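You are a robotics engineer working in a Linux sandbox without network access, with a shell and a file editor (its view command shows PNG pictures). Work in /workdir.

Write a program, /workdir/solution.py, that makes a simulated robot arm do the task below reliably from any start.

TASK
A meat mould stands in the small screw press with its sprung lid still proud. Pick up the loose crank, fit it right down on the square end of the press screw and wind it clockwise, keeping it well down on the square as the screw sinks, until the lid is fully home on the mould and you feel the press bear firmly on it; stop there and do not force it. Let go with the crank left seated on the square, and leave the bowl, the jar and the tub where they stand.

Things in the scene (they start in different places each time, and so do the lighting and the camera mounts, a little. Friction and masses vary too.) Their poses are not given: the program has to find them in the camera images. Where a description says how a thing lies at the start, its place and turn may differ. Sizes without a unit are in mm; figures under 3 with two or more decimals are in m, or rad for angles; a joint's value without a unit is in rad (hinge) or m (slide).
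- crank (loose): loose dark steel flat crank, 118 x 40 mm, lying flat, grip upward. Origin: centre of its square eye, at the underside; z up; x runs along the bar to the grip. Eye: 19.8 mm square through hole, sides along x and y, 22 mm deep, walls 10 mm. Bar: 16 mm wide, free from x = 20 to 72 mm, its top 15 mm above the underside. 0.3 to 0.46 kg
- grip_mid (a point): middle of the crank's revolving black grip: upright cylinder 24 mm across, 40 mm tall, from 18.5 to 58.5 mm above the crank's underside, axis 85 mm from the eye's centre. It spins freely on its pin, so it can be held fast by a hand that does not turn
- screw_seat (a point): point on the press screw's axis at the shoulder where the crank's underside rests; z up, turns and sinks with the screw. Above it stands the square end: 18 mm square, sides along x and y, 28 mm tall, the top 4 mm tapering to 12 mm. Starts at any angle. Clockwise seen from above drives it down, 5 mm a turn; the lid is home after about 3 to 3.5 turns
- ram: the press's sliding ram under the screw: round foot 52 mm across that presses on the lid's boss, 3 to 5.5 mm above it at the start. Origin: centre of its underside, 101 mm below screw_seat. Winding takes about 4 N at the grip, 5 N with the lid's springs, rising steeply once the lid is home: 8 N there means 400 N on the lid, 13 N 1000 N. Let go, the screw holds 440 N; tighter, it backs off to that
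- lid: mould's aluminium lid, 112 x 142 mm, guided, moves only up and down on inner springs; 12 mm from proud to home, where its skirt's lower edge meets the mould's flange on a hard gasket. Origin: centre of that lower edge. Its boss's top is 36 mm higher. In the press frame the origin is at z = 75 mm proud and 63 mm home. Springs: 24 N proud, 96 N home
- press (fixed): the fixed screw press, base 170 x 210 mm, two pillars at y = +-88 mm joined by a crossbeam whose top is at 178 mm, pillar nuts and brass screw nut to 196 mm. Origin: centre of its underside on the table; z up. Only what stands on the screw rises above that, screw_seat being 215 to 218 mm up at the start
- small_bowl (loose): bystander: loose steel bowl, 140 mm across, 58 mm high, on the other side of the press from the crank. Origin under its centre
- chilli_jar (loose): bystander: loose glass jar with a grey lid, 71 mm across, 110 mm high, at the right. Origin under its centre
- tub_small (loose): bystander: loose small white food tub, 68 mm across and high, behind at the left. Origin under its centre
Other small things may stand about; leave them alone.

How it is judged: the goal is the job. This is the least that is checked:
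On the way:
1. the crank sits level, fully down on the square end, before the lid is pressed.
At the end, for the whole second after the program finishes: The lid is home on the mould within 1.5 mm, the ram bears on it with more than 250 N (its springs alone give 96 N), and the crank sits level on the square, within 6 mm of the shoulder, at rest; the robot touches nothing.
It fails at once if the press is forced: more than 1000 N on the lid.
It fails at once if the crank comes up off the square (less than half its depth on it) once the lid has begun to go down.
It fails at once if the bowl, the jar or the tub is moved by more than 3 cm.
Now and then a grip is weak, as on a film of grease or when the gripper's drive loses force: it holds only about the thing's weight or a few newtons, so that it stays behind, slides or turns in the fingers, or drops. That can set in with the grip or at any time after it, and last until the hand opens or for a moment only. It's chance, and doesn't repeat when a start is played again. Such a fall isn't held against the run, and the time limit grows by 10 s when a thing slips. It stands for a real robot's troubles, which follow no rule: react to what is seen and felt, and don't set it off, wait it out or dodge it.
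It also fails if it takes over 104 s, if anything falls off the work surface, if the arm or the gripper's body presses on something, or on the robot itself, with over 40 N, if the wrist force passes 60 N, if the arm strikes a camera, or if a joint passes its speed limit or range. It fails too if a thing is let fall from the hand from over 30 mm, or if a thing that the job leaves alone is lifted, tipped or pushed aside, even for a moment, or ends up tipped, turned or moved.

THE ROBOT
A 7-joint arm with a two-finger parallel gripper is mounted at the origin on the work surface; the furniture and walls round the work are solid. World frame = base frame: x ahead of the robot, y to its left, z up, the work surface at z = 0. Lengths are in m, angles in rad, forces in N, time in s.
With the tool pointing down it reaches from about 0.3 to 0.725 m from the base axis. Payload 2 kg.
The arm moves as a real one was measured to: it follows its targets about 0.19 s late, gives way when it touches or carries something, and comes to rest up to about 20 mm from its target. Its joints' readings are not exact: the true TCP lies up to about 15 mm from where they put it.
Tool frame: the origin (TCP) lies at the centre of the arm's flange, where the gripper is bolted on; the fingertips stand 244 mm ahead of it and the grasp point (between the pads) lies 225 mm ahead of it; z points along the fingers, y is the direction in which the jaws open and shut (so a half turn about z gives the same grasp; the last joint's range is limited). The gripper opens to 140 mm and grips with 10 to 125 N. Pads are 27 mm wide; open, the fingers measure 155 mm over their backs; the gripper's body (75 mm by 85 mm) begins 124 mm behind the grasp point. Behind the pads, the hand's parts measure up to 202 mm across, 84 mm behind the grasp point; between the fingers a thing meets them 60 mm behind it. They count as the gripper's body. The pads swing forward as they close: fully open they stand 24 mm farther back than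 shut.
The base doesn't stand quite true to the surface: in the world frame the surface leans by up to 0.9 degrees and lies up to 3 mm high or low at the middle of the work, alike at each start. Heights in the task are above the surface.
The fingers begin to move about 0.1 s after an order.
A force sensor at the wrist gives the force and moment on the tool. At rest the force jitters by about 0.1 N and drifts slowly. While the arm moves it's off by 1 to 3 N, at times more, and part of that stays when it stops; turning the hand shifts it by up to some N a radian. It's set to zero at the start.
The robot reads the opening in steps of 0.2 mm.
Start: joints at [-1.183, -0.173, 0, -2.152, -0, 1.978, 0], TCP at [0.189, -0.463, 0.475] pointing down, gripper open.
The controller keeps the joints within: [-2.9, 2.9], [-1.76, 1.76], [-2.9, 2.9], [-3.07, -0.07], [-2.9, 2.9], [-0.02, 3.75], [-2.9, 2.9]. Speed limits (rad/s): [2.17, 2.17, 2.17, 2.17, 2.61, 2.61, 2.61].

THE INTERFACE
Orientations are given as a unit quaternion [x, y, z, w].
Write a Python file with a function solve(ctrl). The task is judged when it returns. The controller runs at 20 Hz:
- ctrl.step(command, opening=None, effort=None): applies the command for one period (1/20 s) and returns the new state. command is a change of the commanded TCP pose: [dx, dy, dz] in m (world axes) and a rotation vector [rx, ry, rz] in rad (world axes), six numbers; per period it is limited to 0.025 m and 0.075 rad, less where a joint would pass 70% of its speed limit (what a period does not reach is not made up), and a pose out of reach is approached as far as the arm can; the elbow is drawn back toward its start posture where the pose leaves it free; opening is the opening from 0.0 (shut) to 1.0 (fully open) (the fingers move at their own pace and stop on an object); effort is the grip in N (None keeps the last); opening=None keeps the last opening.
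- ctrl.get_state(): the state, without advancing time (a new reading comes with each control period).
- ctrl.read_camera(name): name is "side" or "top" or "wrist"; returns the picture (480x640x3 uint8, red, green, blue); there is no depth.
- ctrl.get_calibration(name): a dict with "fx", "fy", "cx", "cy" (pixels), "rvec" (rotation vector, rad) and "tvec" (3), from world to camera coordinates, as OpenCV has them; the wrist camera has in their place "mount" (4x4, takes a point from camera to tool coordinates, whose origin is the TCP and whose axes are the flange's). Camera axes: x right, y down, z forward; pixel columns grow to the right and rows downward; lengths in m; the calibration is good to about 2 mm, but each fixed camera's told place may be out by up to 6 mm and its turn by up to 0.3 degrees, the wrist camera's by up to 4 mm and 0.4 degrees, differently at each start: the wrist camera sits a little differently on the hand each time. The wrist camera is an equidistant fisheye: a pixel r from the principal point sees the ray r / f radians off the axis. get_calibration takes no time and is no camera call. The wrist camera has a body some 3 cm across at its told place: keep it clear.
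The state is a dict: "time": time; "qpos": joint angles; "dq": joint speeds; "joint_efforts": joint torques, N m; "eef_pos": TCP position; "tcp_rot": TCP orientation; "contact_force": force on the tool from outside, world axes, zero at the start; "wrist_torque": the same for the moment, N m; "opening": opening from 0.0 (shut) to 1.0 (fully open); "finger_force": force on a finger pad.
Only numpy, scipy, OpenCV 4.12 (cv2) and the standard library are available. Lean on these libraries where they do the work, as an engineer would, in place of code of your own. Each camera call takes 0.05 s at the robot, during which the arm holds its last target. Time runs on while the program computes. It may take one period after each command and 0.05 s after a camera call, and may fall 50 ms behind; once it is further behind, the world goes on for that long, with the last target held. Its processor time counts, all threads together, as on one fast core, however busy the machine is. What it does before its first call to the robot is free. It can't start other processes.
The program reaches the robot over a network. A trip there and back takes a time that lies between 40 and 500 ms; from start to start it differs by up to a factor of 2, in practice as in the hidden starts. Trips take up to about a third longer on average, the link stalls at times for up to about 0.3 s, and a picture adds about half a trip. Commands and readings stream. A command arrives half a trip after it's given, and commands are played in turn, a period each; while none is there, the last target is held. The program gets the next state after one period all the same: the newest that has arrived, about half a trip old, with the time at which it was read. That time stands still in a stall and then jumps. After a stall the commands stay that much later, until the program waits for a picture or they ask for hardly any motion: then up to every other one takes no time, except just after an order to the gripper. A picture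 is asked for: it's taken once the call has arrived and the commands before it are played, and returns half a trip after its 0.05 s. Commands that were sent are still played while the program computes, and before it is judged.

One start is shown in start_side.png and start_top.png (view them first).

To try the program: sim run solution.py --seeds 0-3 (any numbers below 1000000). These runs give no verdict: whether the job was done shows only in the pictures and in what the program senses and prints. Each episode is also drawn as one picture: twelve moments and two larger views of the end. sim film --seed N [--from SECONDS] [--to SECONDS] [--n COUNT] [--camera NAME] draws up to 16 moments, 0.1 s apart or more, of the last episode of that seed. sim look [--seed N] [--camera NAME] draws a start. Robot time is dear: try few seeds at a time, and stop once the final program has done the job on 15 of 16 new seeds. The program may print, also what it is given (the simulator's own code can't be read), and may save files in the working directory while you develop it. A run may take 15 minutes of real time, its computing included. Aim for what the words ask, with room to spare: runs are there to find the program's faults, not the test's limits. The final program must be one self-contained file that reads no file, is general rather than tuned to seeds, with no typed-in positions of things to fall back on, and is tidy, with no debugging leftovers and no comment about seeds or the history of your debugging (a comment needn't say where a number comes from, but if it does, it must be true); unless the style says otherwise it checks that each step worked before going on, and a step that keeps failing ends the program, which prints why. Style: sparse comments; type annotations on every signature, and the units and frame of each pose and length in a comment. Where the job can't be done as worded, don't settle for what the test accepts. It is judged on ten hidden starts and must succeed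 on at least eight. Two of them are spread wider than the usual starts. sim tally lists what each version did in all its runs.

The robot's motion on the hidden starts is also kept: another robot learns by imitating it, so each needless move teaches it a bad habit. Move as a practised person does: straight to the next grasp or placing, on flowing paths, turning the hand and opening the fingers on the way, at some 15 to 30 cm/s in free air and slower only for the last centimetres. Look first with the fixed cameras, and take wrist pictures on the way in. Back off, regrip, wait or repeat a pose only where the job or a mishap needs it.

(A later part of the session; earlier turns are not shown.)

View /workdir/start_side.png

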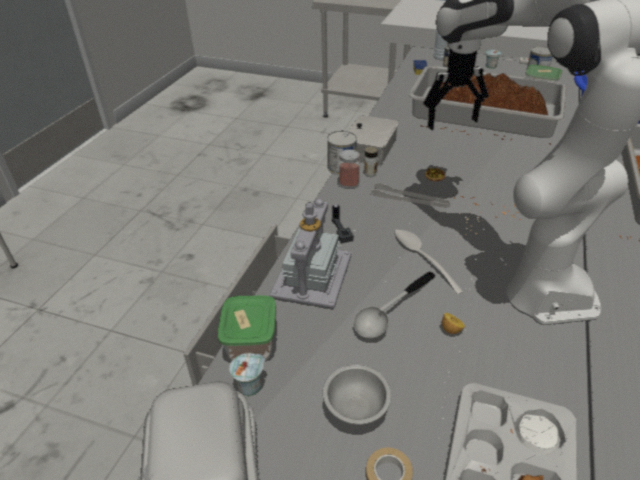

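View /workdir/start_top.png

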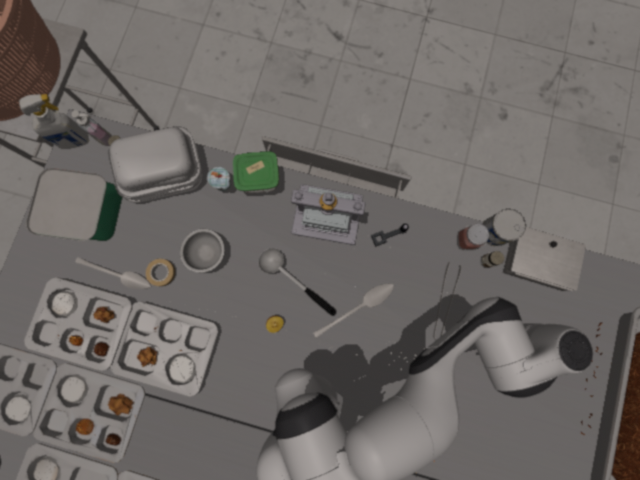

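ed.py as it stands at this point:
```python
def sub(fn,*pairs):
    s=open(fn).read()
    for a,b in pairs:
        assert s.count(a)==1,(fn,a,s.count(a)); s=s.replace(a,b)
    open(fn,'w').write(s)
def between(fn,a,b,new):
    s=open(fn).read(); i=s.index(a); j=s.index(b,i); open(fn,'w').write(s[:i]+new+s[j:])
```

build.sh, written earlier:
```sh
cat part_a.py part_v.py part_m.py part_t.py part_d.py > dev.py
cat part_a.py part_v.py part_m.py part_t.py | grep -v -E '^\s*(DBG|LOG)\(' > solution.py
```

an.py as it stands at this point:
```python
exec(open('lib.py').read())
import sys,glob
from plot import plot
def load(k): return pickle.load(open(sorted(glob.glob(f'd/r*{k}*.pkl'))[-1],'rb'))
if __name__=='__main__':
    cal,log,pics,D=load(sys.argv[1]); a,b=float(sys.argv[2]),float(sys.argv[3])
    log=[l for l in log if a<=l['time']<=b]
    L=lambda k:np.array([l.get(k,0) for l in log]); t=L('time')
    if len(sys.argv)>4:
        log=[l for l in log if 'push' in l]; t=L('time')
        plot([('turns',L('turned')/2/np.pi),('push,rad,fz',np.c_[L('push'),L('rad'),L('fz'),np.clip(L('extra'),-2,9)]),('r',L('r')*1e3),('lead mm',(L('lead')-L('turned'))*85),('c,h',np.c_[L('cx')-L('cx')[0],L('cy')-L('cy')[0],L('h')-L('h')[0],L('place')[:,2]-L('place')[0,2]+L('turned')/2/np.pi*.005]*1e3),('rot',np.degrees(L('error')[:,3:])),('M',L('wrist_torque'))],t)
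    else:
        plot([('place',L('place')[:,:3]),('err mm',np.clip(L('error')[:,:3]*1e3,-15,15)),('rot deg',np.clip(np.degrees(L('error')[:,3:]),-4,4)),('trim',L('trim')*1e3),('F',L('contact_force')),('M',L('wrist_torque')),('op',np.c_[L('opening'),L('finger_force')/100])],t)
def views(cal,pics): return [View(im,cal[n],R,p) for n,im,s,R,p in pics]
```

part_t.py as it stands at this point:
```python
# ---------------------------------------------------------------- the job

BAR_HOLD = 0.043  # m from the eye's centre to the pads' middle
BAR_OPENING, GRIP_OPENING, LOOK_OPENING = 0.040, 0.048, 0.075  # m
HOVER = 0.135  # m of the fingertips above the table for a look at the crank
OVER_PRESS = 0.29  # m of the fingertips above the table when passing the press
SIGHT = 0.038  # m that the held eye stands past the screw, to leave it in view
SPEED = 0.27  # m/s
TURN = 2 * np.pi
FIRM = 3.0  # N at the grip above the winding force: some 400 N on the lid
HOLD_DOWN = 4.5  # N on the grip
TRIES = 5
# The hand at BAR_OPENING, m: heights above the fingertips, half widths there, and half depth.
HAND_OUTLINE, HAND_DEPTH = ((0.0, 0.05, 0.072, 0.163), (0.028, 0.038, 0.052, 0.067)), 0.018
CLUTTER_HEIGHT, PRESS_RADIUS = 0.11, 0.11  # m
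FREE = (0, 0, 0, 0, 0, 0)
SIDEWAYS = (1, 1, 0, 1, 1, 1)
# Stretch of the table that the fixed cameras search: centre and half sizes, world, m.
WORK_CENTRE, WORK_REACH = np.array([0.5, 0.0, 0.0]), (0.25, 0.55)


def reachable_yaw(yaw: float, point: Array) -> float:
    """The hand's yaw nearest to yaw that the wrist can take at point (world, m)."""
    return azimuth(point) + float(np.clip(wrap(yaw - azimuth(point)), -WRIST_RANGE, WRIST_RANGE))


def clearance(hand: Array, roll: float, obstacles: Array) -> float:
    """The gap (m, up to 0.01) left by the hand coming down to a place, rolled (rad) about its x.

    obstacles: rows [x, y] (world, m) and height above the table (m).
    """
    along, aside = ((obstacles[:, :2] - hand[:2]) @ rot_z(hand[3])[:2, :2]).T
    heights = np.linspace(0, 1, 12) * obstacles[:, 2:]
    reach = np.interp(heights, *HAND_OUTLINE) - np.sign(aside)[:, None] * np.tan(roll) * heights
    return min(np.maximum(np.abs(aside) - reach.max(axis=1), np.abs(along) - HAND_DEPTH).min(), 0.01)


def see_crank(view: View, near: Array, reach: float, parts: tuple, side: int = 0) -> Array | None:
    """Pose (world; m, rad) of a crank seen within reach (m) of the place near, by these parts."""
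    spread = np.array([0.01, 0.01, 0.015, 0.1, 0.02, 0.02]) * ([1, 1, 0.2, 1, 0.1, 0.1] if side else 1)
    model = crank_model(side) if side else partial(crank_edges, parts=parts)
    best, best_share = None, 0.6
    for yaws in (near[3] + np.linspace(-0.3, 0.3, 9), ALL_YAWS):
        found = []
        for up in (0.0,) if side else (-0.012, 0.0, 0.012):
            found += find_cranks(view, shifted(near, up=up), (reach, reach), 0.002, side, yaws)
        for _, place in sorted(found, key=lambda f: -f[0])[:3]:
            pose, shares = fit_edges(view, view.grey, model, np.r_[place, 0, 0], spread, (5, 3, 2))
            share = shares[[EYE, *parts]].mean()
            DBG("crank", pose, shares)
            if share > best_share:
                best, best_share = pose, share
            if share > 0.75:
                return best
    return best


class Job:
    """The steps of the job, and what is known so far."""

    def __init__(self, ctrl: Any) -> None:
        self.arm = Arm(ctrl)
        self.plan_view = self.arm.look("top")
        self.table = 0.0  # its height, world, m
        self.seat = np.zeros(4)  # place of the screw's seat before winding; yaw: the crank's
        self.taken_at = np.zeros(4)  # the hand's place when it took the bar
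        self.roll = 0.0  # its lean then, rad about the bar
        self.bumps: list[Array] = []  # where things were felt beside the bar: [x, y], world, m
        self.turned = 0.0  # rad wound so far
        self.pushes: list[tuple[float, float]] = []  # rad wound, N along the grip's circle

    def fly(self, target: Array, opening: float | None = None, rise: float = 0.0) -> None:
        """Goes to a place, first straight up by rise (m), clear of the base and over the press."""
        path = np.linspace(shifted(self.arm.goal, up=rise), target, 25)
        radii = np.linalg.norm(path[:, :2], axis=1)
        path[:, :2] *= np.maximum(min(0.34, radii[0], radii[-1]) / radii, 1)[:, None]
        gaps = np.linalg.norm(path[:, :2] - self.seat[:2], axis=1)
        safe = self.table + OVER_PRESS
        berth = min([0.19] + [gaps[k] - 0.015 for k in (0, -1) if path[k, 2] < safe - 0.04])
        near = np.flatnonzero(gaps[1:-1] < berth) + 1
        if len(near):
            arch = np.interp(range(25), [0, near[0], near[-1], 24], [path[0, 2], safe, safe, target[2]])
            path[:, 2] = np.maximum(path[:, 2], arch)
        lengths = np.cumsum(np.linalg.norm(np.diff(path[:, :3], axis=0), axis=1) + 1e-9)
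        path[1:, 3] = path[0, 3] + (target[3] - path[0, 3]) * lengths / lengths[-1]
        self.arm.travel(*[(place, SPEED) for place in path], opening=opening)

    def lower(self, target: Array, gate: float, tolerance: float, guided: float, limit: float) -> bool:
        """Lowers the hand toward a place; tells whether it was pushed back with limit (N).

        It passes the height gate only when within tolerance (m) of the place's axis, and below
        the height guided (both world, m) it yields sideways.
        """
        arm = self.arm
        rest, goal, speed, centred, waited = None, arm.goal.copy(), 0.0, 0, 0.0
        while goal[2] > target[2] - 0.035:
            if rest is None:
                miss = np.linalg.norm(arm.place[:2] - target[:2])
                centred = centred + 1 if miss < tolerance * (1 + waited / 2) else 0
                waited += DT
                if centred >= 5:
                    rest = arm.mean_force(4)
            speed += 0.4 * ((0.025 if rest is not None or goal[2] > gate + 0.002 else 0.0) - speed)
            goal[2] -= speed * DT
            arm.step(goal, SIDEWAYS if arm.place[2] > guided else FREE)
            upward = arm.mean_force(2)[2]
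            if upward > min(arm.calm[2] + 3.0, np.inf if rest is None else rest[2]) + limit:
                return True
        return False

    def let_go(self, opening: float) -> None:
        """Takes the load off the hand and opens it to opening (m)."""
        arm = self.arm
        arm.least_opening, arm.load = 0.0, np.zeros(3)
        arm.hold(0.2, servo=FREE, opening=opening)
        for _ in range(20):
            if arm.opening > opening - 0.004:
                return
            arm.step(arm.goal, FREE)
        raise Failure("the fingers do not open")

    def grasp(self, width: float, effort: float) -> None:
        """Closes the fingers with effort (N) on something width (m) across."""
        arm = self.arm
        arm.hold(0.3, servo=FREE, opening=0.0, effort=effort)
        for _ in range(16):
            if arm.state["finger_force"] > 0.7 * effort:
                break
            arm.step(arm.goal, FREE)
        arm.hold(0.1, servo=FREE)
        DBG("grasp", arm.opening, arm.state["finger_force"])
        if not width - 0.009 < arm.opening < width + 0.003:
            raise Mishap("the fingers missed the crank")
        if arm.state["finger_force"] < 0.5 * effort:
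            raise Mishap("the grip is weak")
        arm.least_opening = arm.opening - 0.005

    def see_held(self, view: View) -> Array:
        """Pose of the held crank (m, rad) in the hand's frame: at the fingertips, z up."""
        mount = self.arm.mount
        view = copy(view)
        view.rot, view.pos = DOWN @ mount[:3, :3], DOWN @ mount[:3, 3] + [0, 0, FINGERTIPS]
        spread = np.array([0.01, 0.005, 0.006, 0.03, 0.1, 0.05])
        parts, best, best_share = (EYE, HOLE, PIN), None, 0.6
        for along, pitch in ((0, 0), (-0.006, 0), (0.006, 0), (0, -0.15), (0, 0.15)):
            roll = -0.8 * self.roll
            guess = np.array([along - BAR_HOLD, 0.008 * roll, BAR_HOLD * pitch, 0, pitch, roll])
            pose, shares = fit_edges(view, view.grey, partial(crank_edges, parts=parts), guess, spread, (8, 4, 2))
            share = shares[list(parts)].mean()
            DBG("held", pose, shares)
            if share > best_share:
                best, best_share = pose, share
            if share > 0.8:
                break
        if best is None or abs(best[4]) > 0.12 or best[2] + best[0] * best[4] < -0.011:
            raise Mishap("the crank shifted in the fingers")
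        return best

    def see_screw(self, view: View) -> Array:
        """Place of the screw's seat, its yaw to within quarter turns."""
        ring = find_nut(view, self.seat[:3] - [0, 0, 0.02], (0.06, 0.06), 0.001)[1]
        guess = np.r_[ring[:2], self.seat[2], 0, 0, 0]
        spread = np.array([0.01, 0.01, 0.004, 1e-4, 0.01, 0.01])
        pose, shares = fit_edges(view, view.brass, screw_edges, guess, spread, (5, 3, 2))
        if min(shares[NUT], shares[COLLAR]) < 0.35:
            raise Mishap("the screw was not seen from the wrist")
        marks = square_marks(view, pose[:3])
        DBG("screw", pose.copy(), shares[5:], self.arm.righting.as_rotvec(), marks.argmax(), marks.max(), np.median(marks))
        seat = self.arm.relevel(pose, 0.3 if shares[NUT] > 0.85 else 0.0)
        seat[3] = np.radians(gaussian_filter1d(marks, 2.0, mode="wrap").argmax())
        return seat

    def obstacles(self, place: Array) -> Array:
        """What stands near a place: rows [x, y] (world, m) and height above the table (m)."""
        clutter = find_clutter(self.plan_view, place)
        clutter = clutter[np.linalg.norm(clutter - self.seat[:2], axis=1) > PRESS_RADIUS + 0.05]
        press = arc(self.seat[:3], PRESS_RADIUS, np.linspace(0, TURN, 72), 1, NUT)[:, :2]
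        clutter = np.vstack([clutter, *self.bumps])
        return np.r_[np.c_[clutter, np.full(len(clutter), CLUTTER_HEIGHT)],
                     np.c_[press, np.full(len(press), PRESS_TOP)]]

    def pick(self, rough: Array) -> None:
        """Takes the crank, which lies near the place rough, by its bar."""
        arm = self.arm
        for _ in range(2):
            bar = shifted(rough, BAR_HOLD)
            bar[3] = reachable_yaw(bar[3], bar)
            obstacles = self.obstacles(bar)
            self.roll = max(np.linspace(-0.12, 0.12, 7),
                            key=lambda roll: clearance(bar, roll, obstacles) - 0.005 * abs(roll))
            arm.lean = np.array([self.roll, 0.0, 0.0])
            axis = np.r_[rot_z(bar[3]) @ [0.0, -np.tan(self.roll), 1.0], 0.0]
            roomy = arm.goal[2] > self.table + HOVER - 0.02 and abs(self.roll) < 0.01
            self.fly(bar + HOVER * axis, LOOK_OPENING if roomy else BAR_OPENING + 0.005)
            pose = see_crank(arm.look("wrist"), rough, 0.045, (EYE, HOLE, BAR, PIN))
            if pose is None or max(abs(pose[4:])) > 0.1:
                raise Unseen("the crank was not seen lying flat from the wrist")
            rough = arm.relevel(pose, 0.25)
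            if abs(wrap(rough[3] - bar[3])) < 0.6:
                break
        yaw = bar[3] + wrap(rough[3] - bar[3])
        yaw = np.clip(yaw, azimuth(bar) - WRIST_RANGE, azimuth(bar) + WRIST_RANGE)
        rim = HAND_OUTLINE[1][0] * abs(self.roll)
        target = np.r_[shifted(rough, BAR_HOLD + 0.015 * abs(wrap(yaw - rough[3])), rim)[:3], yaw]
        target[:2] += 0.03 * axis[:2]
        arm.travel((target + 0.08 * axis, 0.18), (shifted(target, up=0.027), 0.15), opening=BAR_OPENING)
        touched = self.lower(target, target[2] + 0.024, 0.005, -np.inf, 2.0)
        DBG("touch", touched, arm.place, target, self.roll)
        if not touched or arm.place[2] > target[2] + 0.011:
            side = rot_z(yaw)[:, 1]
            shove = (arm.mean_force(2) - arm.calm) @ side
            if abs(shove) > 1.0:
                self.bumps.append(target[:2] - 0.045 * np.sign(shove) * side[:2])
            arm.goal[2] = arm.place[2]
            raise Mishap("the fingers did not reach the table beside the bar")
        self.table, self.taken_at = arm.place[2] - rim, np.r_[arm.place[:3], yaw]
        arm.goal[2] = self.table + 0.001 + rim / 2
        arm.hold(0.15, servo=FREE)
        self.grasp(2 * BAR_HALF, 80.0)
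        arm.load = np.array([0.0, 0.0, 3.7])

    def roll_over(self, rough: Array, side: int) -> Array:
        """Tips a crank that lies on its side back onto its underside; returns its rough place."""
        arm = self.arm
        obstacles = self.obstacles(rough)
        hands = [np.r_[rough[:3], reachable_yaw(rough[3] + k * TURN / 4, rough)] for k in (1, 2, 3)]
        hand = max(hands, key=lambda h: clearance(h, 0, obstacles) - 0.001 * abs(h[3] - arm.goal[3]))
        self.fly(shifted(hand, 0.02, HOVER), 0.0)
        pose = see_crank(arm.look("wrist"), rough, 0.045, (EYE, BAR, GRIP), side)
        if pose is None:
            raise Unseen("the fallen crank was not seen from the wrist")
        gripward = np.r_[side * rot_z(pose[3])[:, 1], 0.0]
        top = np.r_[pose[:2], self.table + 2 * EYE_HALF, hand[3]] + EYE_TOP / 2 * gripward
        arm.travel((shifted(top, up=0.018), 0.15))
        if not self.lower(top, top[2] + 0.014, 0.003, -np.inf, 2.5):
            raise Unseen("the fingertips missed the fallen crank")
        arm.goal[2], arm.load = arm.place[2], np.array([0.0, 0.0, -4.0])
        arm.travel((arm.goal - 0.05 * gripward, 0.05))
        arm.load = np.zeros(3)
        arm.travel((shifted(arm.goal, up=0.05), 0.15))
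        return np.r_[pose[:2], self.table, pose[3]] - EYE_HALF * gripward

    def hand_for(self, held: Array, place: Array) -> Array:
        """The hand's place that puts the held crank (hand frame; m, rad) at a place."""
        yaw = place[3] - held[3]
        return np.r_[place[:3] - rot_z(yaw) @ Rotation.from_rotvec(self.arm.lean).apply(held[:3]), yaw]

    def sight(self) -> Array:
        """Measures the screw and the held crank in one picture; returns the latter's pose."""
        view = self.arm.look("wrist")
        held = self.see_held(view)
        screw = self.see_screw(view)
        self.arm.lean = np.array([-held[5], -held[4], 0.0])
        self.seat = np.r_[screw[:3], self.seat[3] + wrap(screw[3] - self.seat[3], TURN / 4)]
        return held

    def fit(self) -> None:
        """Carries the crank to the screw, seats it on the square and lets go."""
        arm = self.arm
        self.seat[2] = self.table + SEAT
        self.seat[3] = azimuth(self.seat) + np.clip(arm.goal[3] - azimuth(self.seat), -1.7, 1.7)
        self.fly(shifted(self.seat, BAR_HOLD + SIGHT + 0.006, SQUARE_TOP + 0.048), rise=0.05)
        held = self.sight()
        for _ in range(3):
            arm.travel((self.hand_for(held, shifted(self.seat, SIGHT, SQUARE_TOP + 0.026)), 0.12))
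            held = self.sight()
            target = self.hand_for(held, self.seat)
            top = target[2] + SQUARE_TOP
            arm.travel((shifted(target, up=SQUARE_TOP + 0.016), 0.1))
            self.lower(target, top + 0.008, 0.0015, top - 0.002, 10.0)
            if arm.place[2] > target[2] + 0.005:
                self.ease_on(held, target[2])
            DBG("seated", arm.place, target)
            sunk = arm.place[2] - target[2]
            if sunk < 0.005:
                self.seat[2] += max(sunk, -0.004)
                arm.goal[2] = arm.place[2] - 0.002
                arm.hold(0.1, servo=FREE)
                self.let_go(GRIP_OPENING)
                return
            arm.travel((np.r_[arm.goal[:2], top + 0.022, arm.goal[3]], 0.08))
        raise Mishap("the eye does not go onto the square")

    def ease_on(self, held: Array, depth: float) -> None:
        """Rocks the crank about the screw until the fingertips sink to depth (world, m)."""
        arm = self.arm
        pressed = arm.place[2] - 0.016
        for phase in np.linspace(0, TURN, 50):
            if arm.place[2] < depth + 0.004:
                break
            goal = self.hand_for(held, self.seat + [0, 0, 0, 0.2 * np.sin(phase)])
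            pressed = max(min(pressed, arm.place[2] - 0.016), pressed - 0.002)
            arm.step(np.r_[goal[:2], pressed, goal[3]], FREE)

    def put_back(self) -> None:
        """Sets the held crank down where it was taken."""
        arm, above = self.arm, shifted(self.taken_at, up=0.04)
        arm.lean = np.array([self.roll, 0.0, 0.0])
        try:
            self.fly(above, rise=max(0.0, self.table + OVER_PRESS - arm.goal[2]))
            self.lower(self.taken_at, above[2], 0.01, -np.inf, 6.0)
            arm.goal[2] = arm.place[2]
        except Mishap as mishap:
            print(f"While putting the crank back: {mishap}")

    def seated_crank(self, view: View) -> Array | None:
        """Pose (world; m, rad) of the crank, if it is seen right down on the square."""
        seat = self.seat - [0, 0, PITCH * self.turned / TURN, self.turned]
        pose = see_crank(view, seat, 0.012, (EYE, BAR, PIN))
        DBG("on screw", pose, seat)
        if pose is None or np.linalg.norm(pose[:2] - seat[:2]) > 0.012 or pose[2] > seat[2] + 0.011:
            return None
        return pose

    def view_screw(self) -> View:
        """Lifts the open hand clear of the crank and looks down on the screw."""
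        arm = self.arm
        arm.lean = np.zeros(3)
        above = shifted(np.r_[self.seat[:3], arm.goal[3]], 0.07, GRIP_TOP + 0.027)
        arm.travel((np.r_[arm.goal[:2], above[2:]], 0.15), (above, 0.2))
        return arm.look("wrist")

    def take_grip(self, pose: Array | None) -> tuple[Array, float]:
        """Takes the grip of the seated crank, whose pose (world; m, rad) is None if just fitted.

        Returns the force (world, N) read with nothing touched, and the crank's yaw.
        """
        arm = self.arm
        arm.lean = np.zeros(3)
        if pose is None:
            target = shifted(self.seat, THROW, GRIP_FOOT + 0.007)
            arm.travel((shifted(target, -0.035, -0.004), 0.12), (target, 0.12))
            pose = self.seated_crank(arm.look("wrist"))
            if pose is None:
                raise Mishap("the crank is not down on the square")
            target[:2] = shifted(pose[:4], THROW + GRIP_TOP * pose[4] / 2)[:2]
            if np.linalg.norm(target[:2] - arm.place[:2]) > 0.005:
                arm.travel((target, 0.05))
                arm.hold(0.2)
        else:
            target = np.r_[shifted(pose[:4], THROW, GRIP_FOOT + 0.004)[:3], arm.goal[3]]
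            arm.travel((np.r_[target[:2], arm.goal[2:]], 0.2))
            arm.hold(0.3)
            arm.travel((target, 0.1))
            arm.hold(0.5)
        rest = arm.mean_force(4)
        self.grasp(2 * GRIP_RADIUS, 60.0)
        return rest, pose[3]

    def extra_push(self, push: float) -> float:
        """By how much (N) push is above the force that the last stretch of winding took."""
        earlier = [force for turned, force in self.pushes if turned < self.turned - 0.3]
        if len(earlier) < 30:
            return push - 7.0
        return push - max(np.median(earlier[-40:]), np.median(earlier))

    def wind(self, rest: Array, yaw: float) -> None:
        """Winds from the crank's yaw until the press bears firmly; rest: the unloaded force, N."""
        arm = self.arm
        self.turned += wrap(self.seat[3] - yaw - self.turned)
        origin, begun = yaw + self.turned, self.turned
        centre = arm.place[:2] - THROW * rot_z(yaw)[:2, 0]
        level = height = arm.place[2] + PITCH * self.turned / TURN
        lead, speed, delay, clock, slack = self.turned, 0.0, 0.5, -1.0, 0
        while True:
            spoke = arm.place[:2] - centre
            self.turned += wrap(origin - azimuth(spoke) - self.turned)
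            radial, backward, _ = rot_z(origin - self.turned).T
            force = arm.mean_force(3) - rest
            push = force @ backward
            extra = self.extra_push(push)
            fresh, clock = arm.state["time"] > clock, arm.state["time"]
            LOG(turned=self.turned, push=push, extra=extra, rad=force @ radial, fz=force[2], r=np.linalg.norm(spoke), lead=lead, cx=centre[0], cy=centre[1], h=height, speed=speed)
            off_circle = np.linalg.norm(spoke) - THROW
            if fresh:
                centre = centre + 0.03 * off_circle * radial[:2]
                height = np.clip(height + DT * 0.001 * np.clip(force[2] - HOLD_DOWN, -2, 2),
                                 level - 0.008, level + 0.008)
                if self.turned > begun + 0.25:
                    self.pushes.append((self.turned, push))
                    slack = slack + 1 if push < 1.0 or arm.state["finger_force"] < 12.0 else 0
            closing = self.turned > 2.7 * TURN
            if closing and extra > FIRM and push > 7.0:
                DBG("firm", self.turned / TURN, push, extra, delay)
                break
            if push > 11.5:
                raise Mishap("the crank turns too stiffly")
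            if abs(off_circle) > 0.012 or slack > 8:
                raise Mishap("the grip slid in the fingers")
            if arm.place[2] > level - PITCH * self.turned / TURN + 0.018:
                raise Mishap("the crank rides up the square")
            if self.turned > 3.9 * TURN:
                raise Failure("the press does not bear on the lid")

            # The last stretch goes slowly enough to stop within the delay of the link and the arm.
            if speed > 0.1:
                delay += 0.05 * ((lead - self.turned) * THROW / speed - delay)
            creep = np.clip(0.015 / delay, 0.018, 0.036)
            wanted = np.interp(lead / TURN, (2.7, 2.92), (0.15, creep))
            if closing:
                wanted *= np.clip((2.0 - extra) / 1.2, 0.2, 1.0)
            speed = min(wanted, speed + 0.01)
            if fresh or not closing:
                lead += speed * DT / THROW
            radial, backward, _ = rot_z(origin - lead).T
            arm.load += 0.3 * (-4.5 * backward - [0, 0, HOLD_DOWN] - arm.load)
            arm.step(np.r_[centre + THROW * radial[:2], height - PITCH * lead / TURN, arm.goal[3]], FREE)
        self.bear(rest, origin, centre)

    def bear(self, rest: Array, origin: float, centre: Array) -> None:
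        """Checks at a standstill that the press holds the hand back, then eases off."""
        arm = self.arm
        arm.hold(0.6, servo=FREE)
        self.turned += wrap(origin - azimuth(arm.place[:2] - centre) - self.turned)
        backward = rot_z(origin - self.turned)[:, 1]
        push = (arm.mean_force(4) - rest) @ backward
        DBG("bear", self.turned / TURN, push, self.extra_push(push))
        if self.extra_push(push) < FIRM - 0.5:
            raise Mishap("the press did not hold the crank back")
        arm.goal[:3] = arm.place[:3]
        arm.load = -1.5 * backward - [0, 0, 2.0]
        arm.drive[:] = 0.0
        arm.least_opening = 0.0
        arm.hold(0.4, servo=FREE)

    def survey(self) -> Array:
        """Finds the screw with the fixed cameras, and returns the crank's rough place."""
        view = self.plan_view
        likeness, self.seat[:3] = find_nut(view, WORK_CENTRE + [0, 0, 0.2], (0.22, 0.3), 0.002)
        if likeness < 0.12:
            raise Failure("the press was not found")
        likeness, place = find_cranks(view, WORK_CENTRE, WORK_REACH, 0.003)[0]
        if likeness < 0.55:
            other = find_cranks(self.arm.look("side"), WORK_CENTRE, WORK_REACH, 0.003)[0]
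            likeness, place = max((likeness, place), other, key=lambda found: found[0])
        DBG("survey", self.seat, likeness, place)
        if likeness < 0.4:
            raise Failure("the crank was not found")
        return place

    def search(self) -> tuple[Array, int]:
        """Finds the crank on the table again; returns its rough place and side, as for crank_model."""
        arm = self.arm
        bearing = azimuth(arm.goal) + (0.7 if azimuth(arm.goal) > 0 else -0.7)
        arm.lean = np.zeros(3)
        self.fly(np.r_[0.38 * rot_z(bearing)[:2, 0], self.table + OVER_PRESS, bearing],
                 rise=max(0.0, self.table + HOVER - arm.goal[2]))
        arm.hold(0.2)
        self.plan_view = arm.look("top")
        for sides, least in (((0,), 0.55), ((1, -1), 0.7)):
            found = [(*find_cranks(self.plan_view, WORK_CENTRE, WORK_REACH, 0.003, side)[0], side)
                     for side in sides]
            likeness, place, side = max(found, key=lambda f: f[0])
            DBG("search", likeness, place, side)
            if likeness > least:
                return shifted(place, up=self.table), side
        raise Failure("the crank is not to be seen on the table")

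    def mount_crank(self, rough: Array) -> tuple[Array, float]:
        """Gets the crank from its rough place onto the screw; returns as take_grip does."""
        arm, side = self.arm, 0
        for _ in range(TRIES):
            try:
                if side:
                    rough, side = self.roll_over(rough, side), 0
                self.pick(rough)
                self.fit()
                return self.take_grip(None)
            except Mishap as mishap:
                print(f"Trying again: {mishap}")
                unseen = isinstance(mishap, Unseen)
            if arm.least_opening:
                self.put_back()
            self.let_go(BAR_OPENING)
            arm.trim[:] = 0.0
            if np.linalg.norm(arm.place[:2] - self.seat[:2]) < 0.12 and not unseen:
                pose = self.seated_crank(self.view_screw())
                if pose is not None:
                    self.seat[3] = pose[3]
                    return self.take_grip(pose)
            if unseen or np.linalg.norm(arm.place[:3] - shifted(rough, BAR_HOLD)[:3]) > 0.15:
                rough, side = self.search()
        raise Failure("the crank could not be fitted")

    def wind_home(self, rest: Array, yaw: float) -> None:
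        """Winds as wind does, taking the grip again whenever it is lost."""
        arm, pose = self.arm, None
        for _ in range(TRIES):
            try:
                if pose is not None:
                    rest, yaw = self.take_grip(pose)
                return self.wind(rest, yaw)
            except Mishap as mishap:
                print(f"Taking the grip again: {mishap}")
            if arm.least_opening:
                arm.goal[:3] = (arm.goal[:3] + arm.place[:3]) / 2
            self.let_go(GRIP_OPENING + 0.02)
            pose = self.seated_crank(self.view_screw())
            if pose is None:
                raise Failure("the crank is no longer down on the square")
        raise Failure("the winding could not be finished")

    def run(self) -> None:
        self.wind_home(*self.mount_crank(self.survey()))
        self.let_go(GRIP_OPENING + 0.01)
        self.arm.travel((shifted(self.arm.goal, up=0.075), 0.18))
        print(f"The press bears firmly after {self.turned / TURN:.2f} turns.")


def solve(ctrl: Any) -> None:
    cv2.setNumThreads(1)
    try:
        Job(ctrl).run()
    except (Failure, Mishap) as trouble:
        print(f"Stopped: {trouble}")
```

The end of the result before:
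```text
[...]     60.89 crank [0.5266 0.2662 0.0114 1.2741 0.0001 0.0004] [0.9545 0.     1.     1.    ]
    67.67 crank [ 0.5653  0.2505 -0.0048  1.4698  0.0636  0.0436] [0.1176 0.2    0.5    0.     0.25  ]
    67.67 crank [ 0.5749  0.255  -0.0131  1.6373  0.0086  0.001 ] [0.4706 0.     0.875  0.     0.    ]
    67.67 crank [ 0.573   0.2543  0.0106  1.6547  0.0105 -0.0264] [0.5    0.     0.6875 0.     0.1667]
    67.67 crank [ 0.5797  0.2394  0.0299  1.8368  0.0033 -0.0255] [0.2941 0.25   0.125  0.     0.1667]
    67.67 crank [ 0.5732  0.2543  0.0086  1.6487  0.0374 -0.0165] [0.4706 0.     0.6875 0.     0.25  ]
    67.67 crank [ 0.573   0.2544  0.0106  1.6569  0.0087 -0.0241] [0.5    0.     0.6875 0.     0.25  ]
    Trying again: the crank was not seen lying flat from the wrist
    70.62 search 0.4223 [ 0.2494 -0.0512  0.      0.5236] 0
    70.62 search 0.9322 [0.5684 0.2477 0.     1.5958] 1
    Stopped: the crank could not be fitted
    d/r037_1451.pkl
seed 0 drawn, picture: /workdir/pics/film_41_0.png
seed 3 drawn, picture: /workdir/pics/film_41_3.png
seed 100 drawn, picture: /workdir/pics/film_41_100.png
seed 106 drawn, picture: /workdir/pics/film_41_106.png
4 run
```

```bash
cd /workdir; cat > a8.py <<'E'
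exec(open('an.py').read().replace("__name__=='__main__'","0"))
for k,a in ('036',14.3),('037',19.3),('038',16.2):
    cal,log,pics,D=load(k+'_'); L=[l for l in log if a+.8<l['time']<a+6]; f0=L[0]['contact_force']
    print(k,' | '.join(f"z{l['place'][2]*1e3:.0f} {np.hypot(*(l['contact_force']-f0)[:2]):.1f}/{(l['contact_force']-f0)[2]:.1f}" for l in L[::4]))
E
python3 a8.py
python3 - <<'E'
from ed import *
between('part_t.py','    def roll_over(','    def hand_for(','''    def roll_over(self, rough: Array, side: int) -> Array:
        """Tips a crank that lies on its side back onto its underside; returns its rough place.

        The shut, slanted fingertips press on the eye's upper edge and draw it over the lower one.
        """
        arm = self.arm
        facing = min((1, -1), key=lambda k: abs(wrap(rough[3] + k * side * TURN / 4 - azimuth(rough))))
        hand = np.r_[rough[:3], reachable_yaw(rough[3] + facing * side * TURN / 4, rough)]
        arm.lean = np.array([0.0, -0.3 * facing, 0.0])
        self.fly(shifted(hand, -0.03 * facing, HOVER), 0.0)
        pose = see_crank(arm.look("wrist"), rough, 0.045, (EYE, BAR, GRIP), side)
        if pose is None:
            raise Unseen("the fallen crank was not seen from the wrist")
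        gripward = np.r_[side * rot_z(pose[3])[:, 1], 0.0]
        edge = np.r_[pose[:2], self.table + 2 * EYE_HALF, hand[3]]
        arm.travel((shifted(edge, up=0.02), 0.15))
        if not self.lower(edge, edge[2] + 0.016, 0.003, -np.inf, 2.5):
            raise Unseen("the fingertips missed the fallen crank")
        arm.goal[2], arm.load = arm.place[2], np.array([0.0, 0.0, -7.0])
        arm.travel((arm.goal - 0.036 * gripward, 0.04))
        arm.load = np.zeros(3)
        arm.travel((shifted(arm.goal, up=0.06) - 0.02 * gripward, 0.15))
        return np.r_[pose[:2], self.table, pose[3]] - EYE_HALF * gripward

''')
E
sed -i 's/^TRIES = 5/TRIES = 2/' part_t.py; sh build.sh;  sed -i 's/^TRIES = 2/TRIES = 5/' part_t.py; sim run fault.py --seeds 0,106 | grep -v -E "final|done|firm |held|screw \["
```

```text
036 z114 0.0/0.0 | z83 0.5/-1.6 | z66 0.9/-1.5 | z65 1.5/-0.4 | z64 1.0/-0.3 | z61 0.8/-0.4 | z58 1.4/6.4 | z58 1.3/6.1 | z58 1.5/6.3 | z57 0.5/5.3 | z55 1.0/2.6 | z54 1.7/0.3 | z54 1.6/-0.0 | z54 1.5/0.2 | z54 1.7/0.7 | z54 1.4/-0.1 | z60 1.1/-0.8 | z76 0.4/-0.9 | z101 1.0/0.4 | z113 1.2/-0.2 | z113 1.1/-0.3 | z114 0.2/-1.6 | z119 0.2/-0.3 | z126 1.1/-0.5 | z132 1.5/-0.3 | z138 1.6/-0.6
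037 z96 0.0/0.0 | z69 1.1/-1.3 | z61 0.7/-0.2 | z60 0.8/-0.0 | z59 0.9/-0.3 | z55 0.7/-0.1 | z50 0.5/0.0 | z49 1.0/3.5 | z49 1.0/2.6 | z48 1.2/3.9 | z48 0.9/4.2 | z47 1.2/4.2 | z47 0.9/3.5 | z47 0.9/3.9 | z47 0.3/3.1 | z47 0.7/3.0 | z49 0.4/0.4 | z56 0.3/-0.7 | z77 0.4/0.2 | z100 0.6/0.7 | z104 0.9/-0.3 | z103 0.9/-0.1 | z104 1.0/-0.3 | z111 2.0/0.2 | z118 1.7/0.3 | z126 2.1/0.4
038 z125 0.0/0.0 | z97 0.6/-1.4 | z69 0.7/-2.0 | z60 0.4/-2.0 | z60 0.2/-0.8 | z60 0.3/-0.7 | z56 0.3/-1.4 | z50 1.4/1.8 | z49 0.8/1.8 | z48 1.0/2.5 | z48 1.1/2.6 | z47 1.8/1.6 | z47 1.5/2.0 | z47 1.9/1.3 | z47 1.1/1.9 | z47 1.5/1.1 | z47 1.1/0.1 | z49 1.1/-1.2 | z57 0.7/-2.5 | z80 1.2/-1.4 | z100 0.3/-0.5 | z104 0.0/-1.5 | z102 0.6/-1.9 | z103 0.8/-1.4 | z105 0.6/-2.3 | z111 0.1/-0.6
seed 0: ran (18.57 s, 1.01 s of it while the program computed)
  peaks (forces smoothed over 0.04 s; joint_speed as a share of its limit): {'wrist_N': 7.88, 'joint_speed': 0.32}
  printed:
    0.0 survey [ 0.558 -0.026  0.2    0.   ] 0.9232 [ 0.4955 -0.3134  0.      6.0987]
    2.91 crank [ 0.4904 -0.3185  0.013   6.0863 -0.0091 -0.0167] [1. 1. 1. 0. 1.]
    5.81 touch True [ 0.531  -0.3275  0.0113 -0.1896] [ 0.5321 -0.3252  0.0131 -0.1969] 0.0
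    6.47 grasp 0.0114 80.8241
    Trying again: the crank slipped out of the fingers
    8.65 crank [ 0.4911 -0.3169  0.0124  6.0873 -0.0059 -0.0094] [1. 1. 1. 0. 1.]
    11.41 touch True [ 0.5338 -0.3236  0.0113 -0.1969] [ 0.5329 -0.3243  0.0124 -0.1959] 0.0
    12.07 grasp 0.0114 80.8843
    13.12 FAULT carry
    Trying again: the crank slipped out of the fingers
    16.4 search 0.4202 [ 0.5934 -0.3317  0.      2.4633] 0
    16.4 search 0.9721 [ 0.5483 -0.2807  0.      5.7596] -1
    Stopped: the crank could not be fitted
    d/r039_3178.pkl
seed 106: ran (22.94 s, 1.14 s of it while the program computed)
  peaks (forces smoothed over 0.04 s; joint_speed as a share of its limit): {'wrist_N': 9.7, 'joint_speed': 0.35}
  printed:
    0.0 survey [ 0.572 -0.058  0.2    0.   ] 0.8584 [0.4994 0.2455 0.     0.758 ]
    5.09 crank [ 0.5072  0.2545  0.0062  0.7142 -0.0128 -0.003 ] [1. 1. 1. 0. 1.]
    8.06 touch True [0.5393 0.2815 0.0065 0.7096] [0.5387 0.2821 0.0063 0.7142] 0.0
    8.65 grasp 0.0114 80.8838
    Trying again: the crank slipped out of the fingers
    10.8 crank [ 0.5069  0.2532  0.0061  0.6994 -0.0031 -0.0002] [1. 1. 1. 0. 1.]
    13.78 touch True [0.5396 0.2812 0.0066 0.6989] [0.5395 0.2807 0.0061 0.6994] 0.0
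    14.43 grasp 0.0114 80.8379
    16.13 FAULT high
    Trying again: the crank slipped out of the fingers
    18.17 crank [ 0.5693 -0.0598  0.2365  0.8457  0.0007  0.0101] [0.2059 0.     0.125  0.     0.25  ]
    18.17 crank [ 0.5718 -0.0578  0.2375  1.0789 -0.0006  0.0406] [0.3529 0.     0.0625 0.     0.1667]
    18.17 crank [ 0.5715 -0.0568  0.2261  0.6863  0.0004  0.0014] [0.3824 0.     0.125  0.     0.    ]
    18.17 crank [ 0.5719 -0.0581  0.233   1.1433 -0.0042  0.0373] [0.3235 0.     0.0625 0.     0.3333]
    18.17 crank [ 0.5738 -0.0589  0.2222  1.1486  0.0031  0.0159] [0.4412 0.     0.0625 0.     0.1667]
    18.17 crank [ 0.5759 -0.0499  0.2438  4.2693  0.0004  0.0117] [0.4118 0.     0.1875 0.     0.    ]
    18.17 on screw None [ 0.572  -0.058   0.2231  0.6994]
    20.68 search 0.4503 [ 0.2816 -0.0606  0.      1.2019] 0
    20.68 search 0.9026 [0.6179 0.2194 0.     4.5529] -1
    Stopped: the crank could not be fitted
    d/r040_1451.pkl
seed 0 drawn, picture: /workdir/pics/film_43_0.png
seed 106 drawn, picture: /workdir/pics/film_43_106.png
2 run
```

```bash
cd /workdir; cat > a9.py <<'E'
exec(open('an.py').read().replace("__name__=='__main__'","0"))
for k in '039','040','021':
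    cal,log,pics,D=load(k+'_')
    for a in [x[0] for x in D if x[1]=='grasp'][:2]:
        print(k,' | '.join(f"z{l['place'][2]*1e3:.0f} F{l['contact_force'][2]:.1f} o{l['opening']*140:.1f} g{l['finger_force']:.0f}" for l in log if a+.1<l['time']<a+.95))
E
python3 a9.py; sed -i 's/^TRIES = 5/TRIES = 3/' part_t.py; sh build.sh;  sed -i 's/^TRIES = 3/TRIES = 5/' part_t.py; sim run fault.py --seeds 0,106 | grep -v -E "final|done|firm |held|screw \["
```

```text
039 z13 F-0.7 o15.3 g12 | z13 F-0.4 o15.5 g10 | z13 F-0.5 o15.5 g10 | z13 F-1.3 o15.5 g10 | z13 F-1.5 o15.5 g10 | z14 F-1.4 o15.5 g10 | z15 F-1.3 o15.5 g10 | z18 F-1.8 o15.5 g9 | z22 F-2.2 o15.5 g8 | z25 F-1.8 o15.5 g7 | z33 F-1.3 o1.8 g0 | z40 F-0.7 o0.0 g0 | z50 F-1.5 o0.0 g0 | z64 F-1.1 o0.0 g0 | z76 F-0.9 o0.0 g0 | z88 F2.0 o4.1 g0 | z98 F2.1 o16.2 g0
039 z13 F1.5 o11.4 g81 | z13 F1.4 o11.4 g81 | z13 F-1.6 o11.4 g81 | z13 F-2.1 o11.4 g81 | z13 F-3.1 o11.4 g81 | z13 F-4.0 o11.4 g80 | z13 F-5.3 o11.4 g80 | z14 F-5.5 o11.4 g80 | z16 F-5.8 o11.4 g80 | z19 F-6.0 o11.4 g80 | z25 F-6.1 o11.4 g80 | z34 F-6.2 o11.4 g80 | z40 F-6.2 o11.4 g80 | z55 F-5.6 o11.4 g80 | z67 F-5.6 o11.4 g80 | z80 F-4.0 o11.4 g80 | z94 F-5.3 o11.4 g80
040 z8 F3.8 o11.4 g81 | z8 F-0.8 o15.0 g16 | z8 F0.5 o15.3 g12 | z8 F-1.2 o15.3 g11 | z8 F-1.3 o15.3 g11 | z9 F-1.4 o15.3 g11 | z10 F-1.0 o15.3 g11 | z11 F-1.4 o15.3 g11 | z14 F-1.0 o15.3 g10 | z18 F-1.5 o15.3 g9 | z24 F-1.4 o13.0 g0 | z31 F-1.4 o0.7 g0 | z41 F-1.4 o0.0 g0 | z51 F-0.8 o0.0 g0 | z63 F-0.5 o0.0 g0 | z75 F0.3 o0.0 g0 | z86 F2.8 o10.0 g0
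040 z8 F1.8 o11.4 g81 | z8 F1.7 o11.4 g81 | z8 F0.3 o11.4 g81 | z8 F-1.2 o11.4 g81 | z8 F-1.9 o11.4 g80 | z8 F-3.1 o11.4 g80 | z9 F-3.5 o11.4 g80 | z9 F-3.9 o11.4 g80 | z11 F-4.7 o11.4 g80 | z15 F-5.5 o11.4 g80 | z20 F-5.2 o11.4 g80 | z27 F-5.0 o11.4 g80 | z35 F-5.0 o11.4 g80 | z45 F-4.5 o11.4 g80 | z58 F-3.5 o11.4 g80 | z71 F-3.8 o11.4 g80
021 z14 F-0.1 o15.5 g10 | z14 F-0.4 o15.5 g8 | z14 F-0.3 o15.5 g8 | z14 F0.0 o15.5 g8 | z14 F-0.0 o15.5 g8 | z14 F0.5 o15.5 g8 | z14 F-0.3 o15.5 g8 | z14 F-0.7 o15.5 g8 | z14 F-0.7 o15.5 g8 | z15 F-0.9 o15.5 g8 | z16 F-1.1 o15.5 g8 | z18 F-1.2 o15.5 g7 | z22 F-1.5 o15.5 g7 | z26 F-1.3 o15.5 g5 | z33 F-0.9 o4.8 g0 | z40 F-0.9 o0.2 g0 | z50 F-0.4 o0.0 g0
021 z14 F0.8 o11.4 g81 | z14 F0.7 o11.4 g81 | z14 F0.8 o11.4 g81 | z14 F-1.6 o11.4 g80 | z14 F-2.5 o11.4 g80 | z14 F-3.4 o11.4 g80 | z15 F-3.7 o11.4 g80 | z16 F-3.6 o11.4 g80 | z18 F-4.1 o11.4 g80 | z21 F-4.3 o11.4 g80 | z26 F-4.6 o11.4 g80 | z31 F-4.3 o11.4 g80 | z40 F-3.7 o11.4 g80 | z48 F-4.6 o11.4 g80 | z61 F-4.3 o11.4 g80 | z73 F-3.6 o11.4 g80 | z84 F-3.4 o11.4 g80
seed 0: ran (80.27 s, 2.07 s of it while the program computed)
  peaks (forces smoothed over 0.04 s; joint_speed as a share of its limit): {'wrist_N': 11.62, 'joint_speed': 0.41}
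  printed:
    0.0 survey [ 0.558 -0.026  0.2    0.   ] 0.9232 [ 0.4955 -0.3134  0.      6.0987]
    2.83 crank [ 0.4905 -0.3183  0.0127  6.0869 -0.0044 -0.0156] [1. 1. 1. 0. 1.]
    5.53 touch True [ 0.5311 -0.3274  0.0112 -0.1887] [ 0.5325 -0.3253  0.0127 -0.1963] 0.0
    6.19 grasp 0.0114 80.8824
    7.24 FAULT carry
    Trying again: the crank slipped out of the fingers
    10.48 search 0.4167 [0.3116 0.0168 0.     4.3185] 0
    10.48 search 0.9653 [ 0.6017 -0.185   0.      6.019 ] 1
    13.91 crank [ 0.5933 -0.1845  0.0002  5.9472  0.0003 -0.048 ] [1.     0.     0.6875 1.    ]
    20.8 crank [ 0.6282 -0.2513  0.0075  5.7619 -0.0033  0.0041] [0.     0.35   0.375  0.     0.5833]
    20.8 crank [ 0.595  -0.1764  0.0112  6.1816  0.0027  0.0382] [0.2353 0.     0.1875 0.     0.5   ]
    20.8 crank [ 0.5965 -0.176   0.0079  6.1411 -0.0033 -0.0067] [0.2647 0.     0.25   0.     0.3333]
    20.8 crank [ 0.633  -0.2043  0.0209  0.2531 -0.0063  0.0173] [0.2059 0.35   0.1875 0.     0.75  ]
    20.8 crank [ 0.5836 -0.1702  0.0271  6.0234  0.0025 -0.0082] [0.1176 0.2    0.25   0.     0.5   ]
    20.8 crank [ 0.5956 -0.1748  0.0004  6.0938  0.0063  0.0121] [0.2059 0.     0.125  0.     0.5   ]
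    Trying again: the crank was not seen lying flat from the wrist
    23.93 search 0.415 [0.3116 0.0168 0.     4.3185] 0
    23.93 search 0.9756 [ 0.6034 -0.194   0.      0.2892] 1
    27.94 crank [ 0.5965 -0.1953  0.0083  0.2711  0.0004 -0.0171] [1.     0.     0.6875 0.9   ]
    35.53 crank [ 0.6016 -0.1917  0.012  -0.0662 -0.0108  0.0009] [1. 1. 1. 0. 1.]
    38.68 touch True [ 0.6433 -0.1946  0.011  -0.0661] [ 0.6434 -0.1946  0.0121 -0.0662] 0.0
    39.33 grasp 0.0114 80.6888
    47.33 seated [ 0.5943 -0.0473  0.2278 -0.5281] [ 0.5925 -0.047   0.2285 -0.5269]
    49.57 crank [ 0.5586 -0.0275  0.2294 -0.5102  0.041  -0.0151] [0.8824 0.     1.     0.     1.    ]
    50.73 grasp 0.021 59.0175
    74.59 bear 3.5461 10.5613 4.5516
    The press bears firmly after 3.55 turns.
    d/r042_3178.pkl
seed 106: ran (69.4 s, 1.52 s of it while the program computed)
  peaks (forces smoothed over 0.04 s; joint_speed as a share of its limit): {'wrist_N': 12.61, 'joint_speed': 0.42}
  printed:
    0.0 survey [ 0.572 -0.058  0.2    0.   ] 0.8584 [0.4994 0.2455 0.     0.758 ]
    4.94 crank [ 0.5073  0.2546  0.0056  0.712  -0.0044 -0.0068] [1. 1. 1. 0. 1.]
    7.85 touch True [0.5395 0.2822 0.0065 0.7091] [0.5392 0.2829 0.0056 0.712 ] 0.0
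    8.45 grasp 0.0114 80.951
    10.1 FAULT high
    Trying again: the crank slipped out of the fingers
    12.05 crank [ 0.5727 -0.0578  0.2361  1.0817  0.0129 -0.0193] [0.3235 0.     0.0625 0.     0.1667]
    12.05 crank [ 0.5716 -0.0574  0.2198  0.9606  0.     -0.0024] [0.3824 0.     0.125  0.     0.    ]
    12.05 crank [ 0.5724 -0.0571  0.2141  0.9502 -0.0015 -0.0021] [0.4118 0.     0.0625 0.     0.    ]
    12.05 crank [ 0.5717 -0.0567  0.2427  1.1275 -0.0036  0.0058] [0.4412 0.     0.0625 0.     0.3333]
    12.05 crank [ 0.5723 -0.0563  0.2393  4.4489 -0.0039 -0.0021] [0.3824 0.     0.0625 0.     0.1667]
    12.05 crank [ 0.5709 -0.0567  0.2331  1.1317 -0.0037  0.0384] [0.2941 0.     0.125  0.     0.3333]
    12.05 on screw None [ 0.572 -0.058  0.223  0.712]
    14.93 search 0.4522 [ 0.2816 -0.0606  0.      1.2019] 0
    14.93 search 0.9257 [0.5594 0.2854 0.     4.3435] 1
    19.0 crank [0.5672 0.3025 0.0123 4.2582 0.0001 0.0004] [0.6364 0.     0.9375 0.8   ]
    26.68 crank [ 0.5621  0.3019  0.0088  4.0977  0.0177 -0.0094] [1. 1. 1. 0. 1.]
    30.04 touch True [ 0.5372  0.2659  0.0066 -2.1914] [ 0.537   0.2649  0.0086 -2.1854] 0.0
    30.74 grasp 0.0114 80.4391
    39.84 seated [ 0.5582 -0.0925  0.2278 -2.1281] [ 0.5568 -0.0928  0.2279 -2.1275]
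    42.08 crank [ 0.5791 -0.0552  0.2282 -2.0997  0.0926 -0.0101] [0.9118 0.     1.     0.     1.    ]
    42.6 grasp 0.0207 58.9465
    63.9 bear 3.4854 11.0938 5.0424
    The press bears firmly after 3.49 turns.
    d/r041_1451.pkl
seed 0 drawn, picture: /workdir/pics/film_45_0.png
seed 106 drawn, picture: /workdir/pics/film_45_106.png
2 run
```

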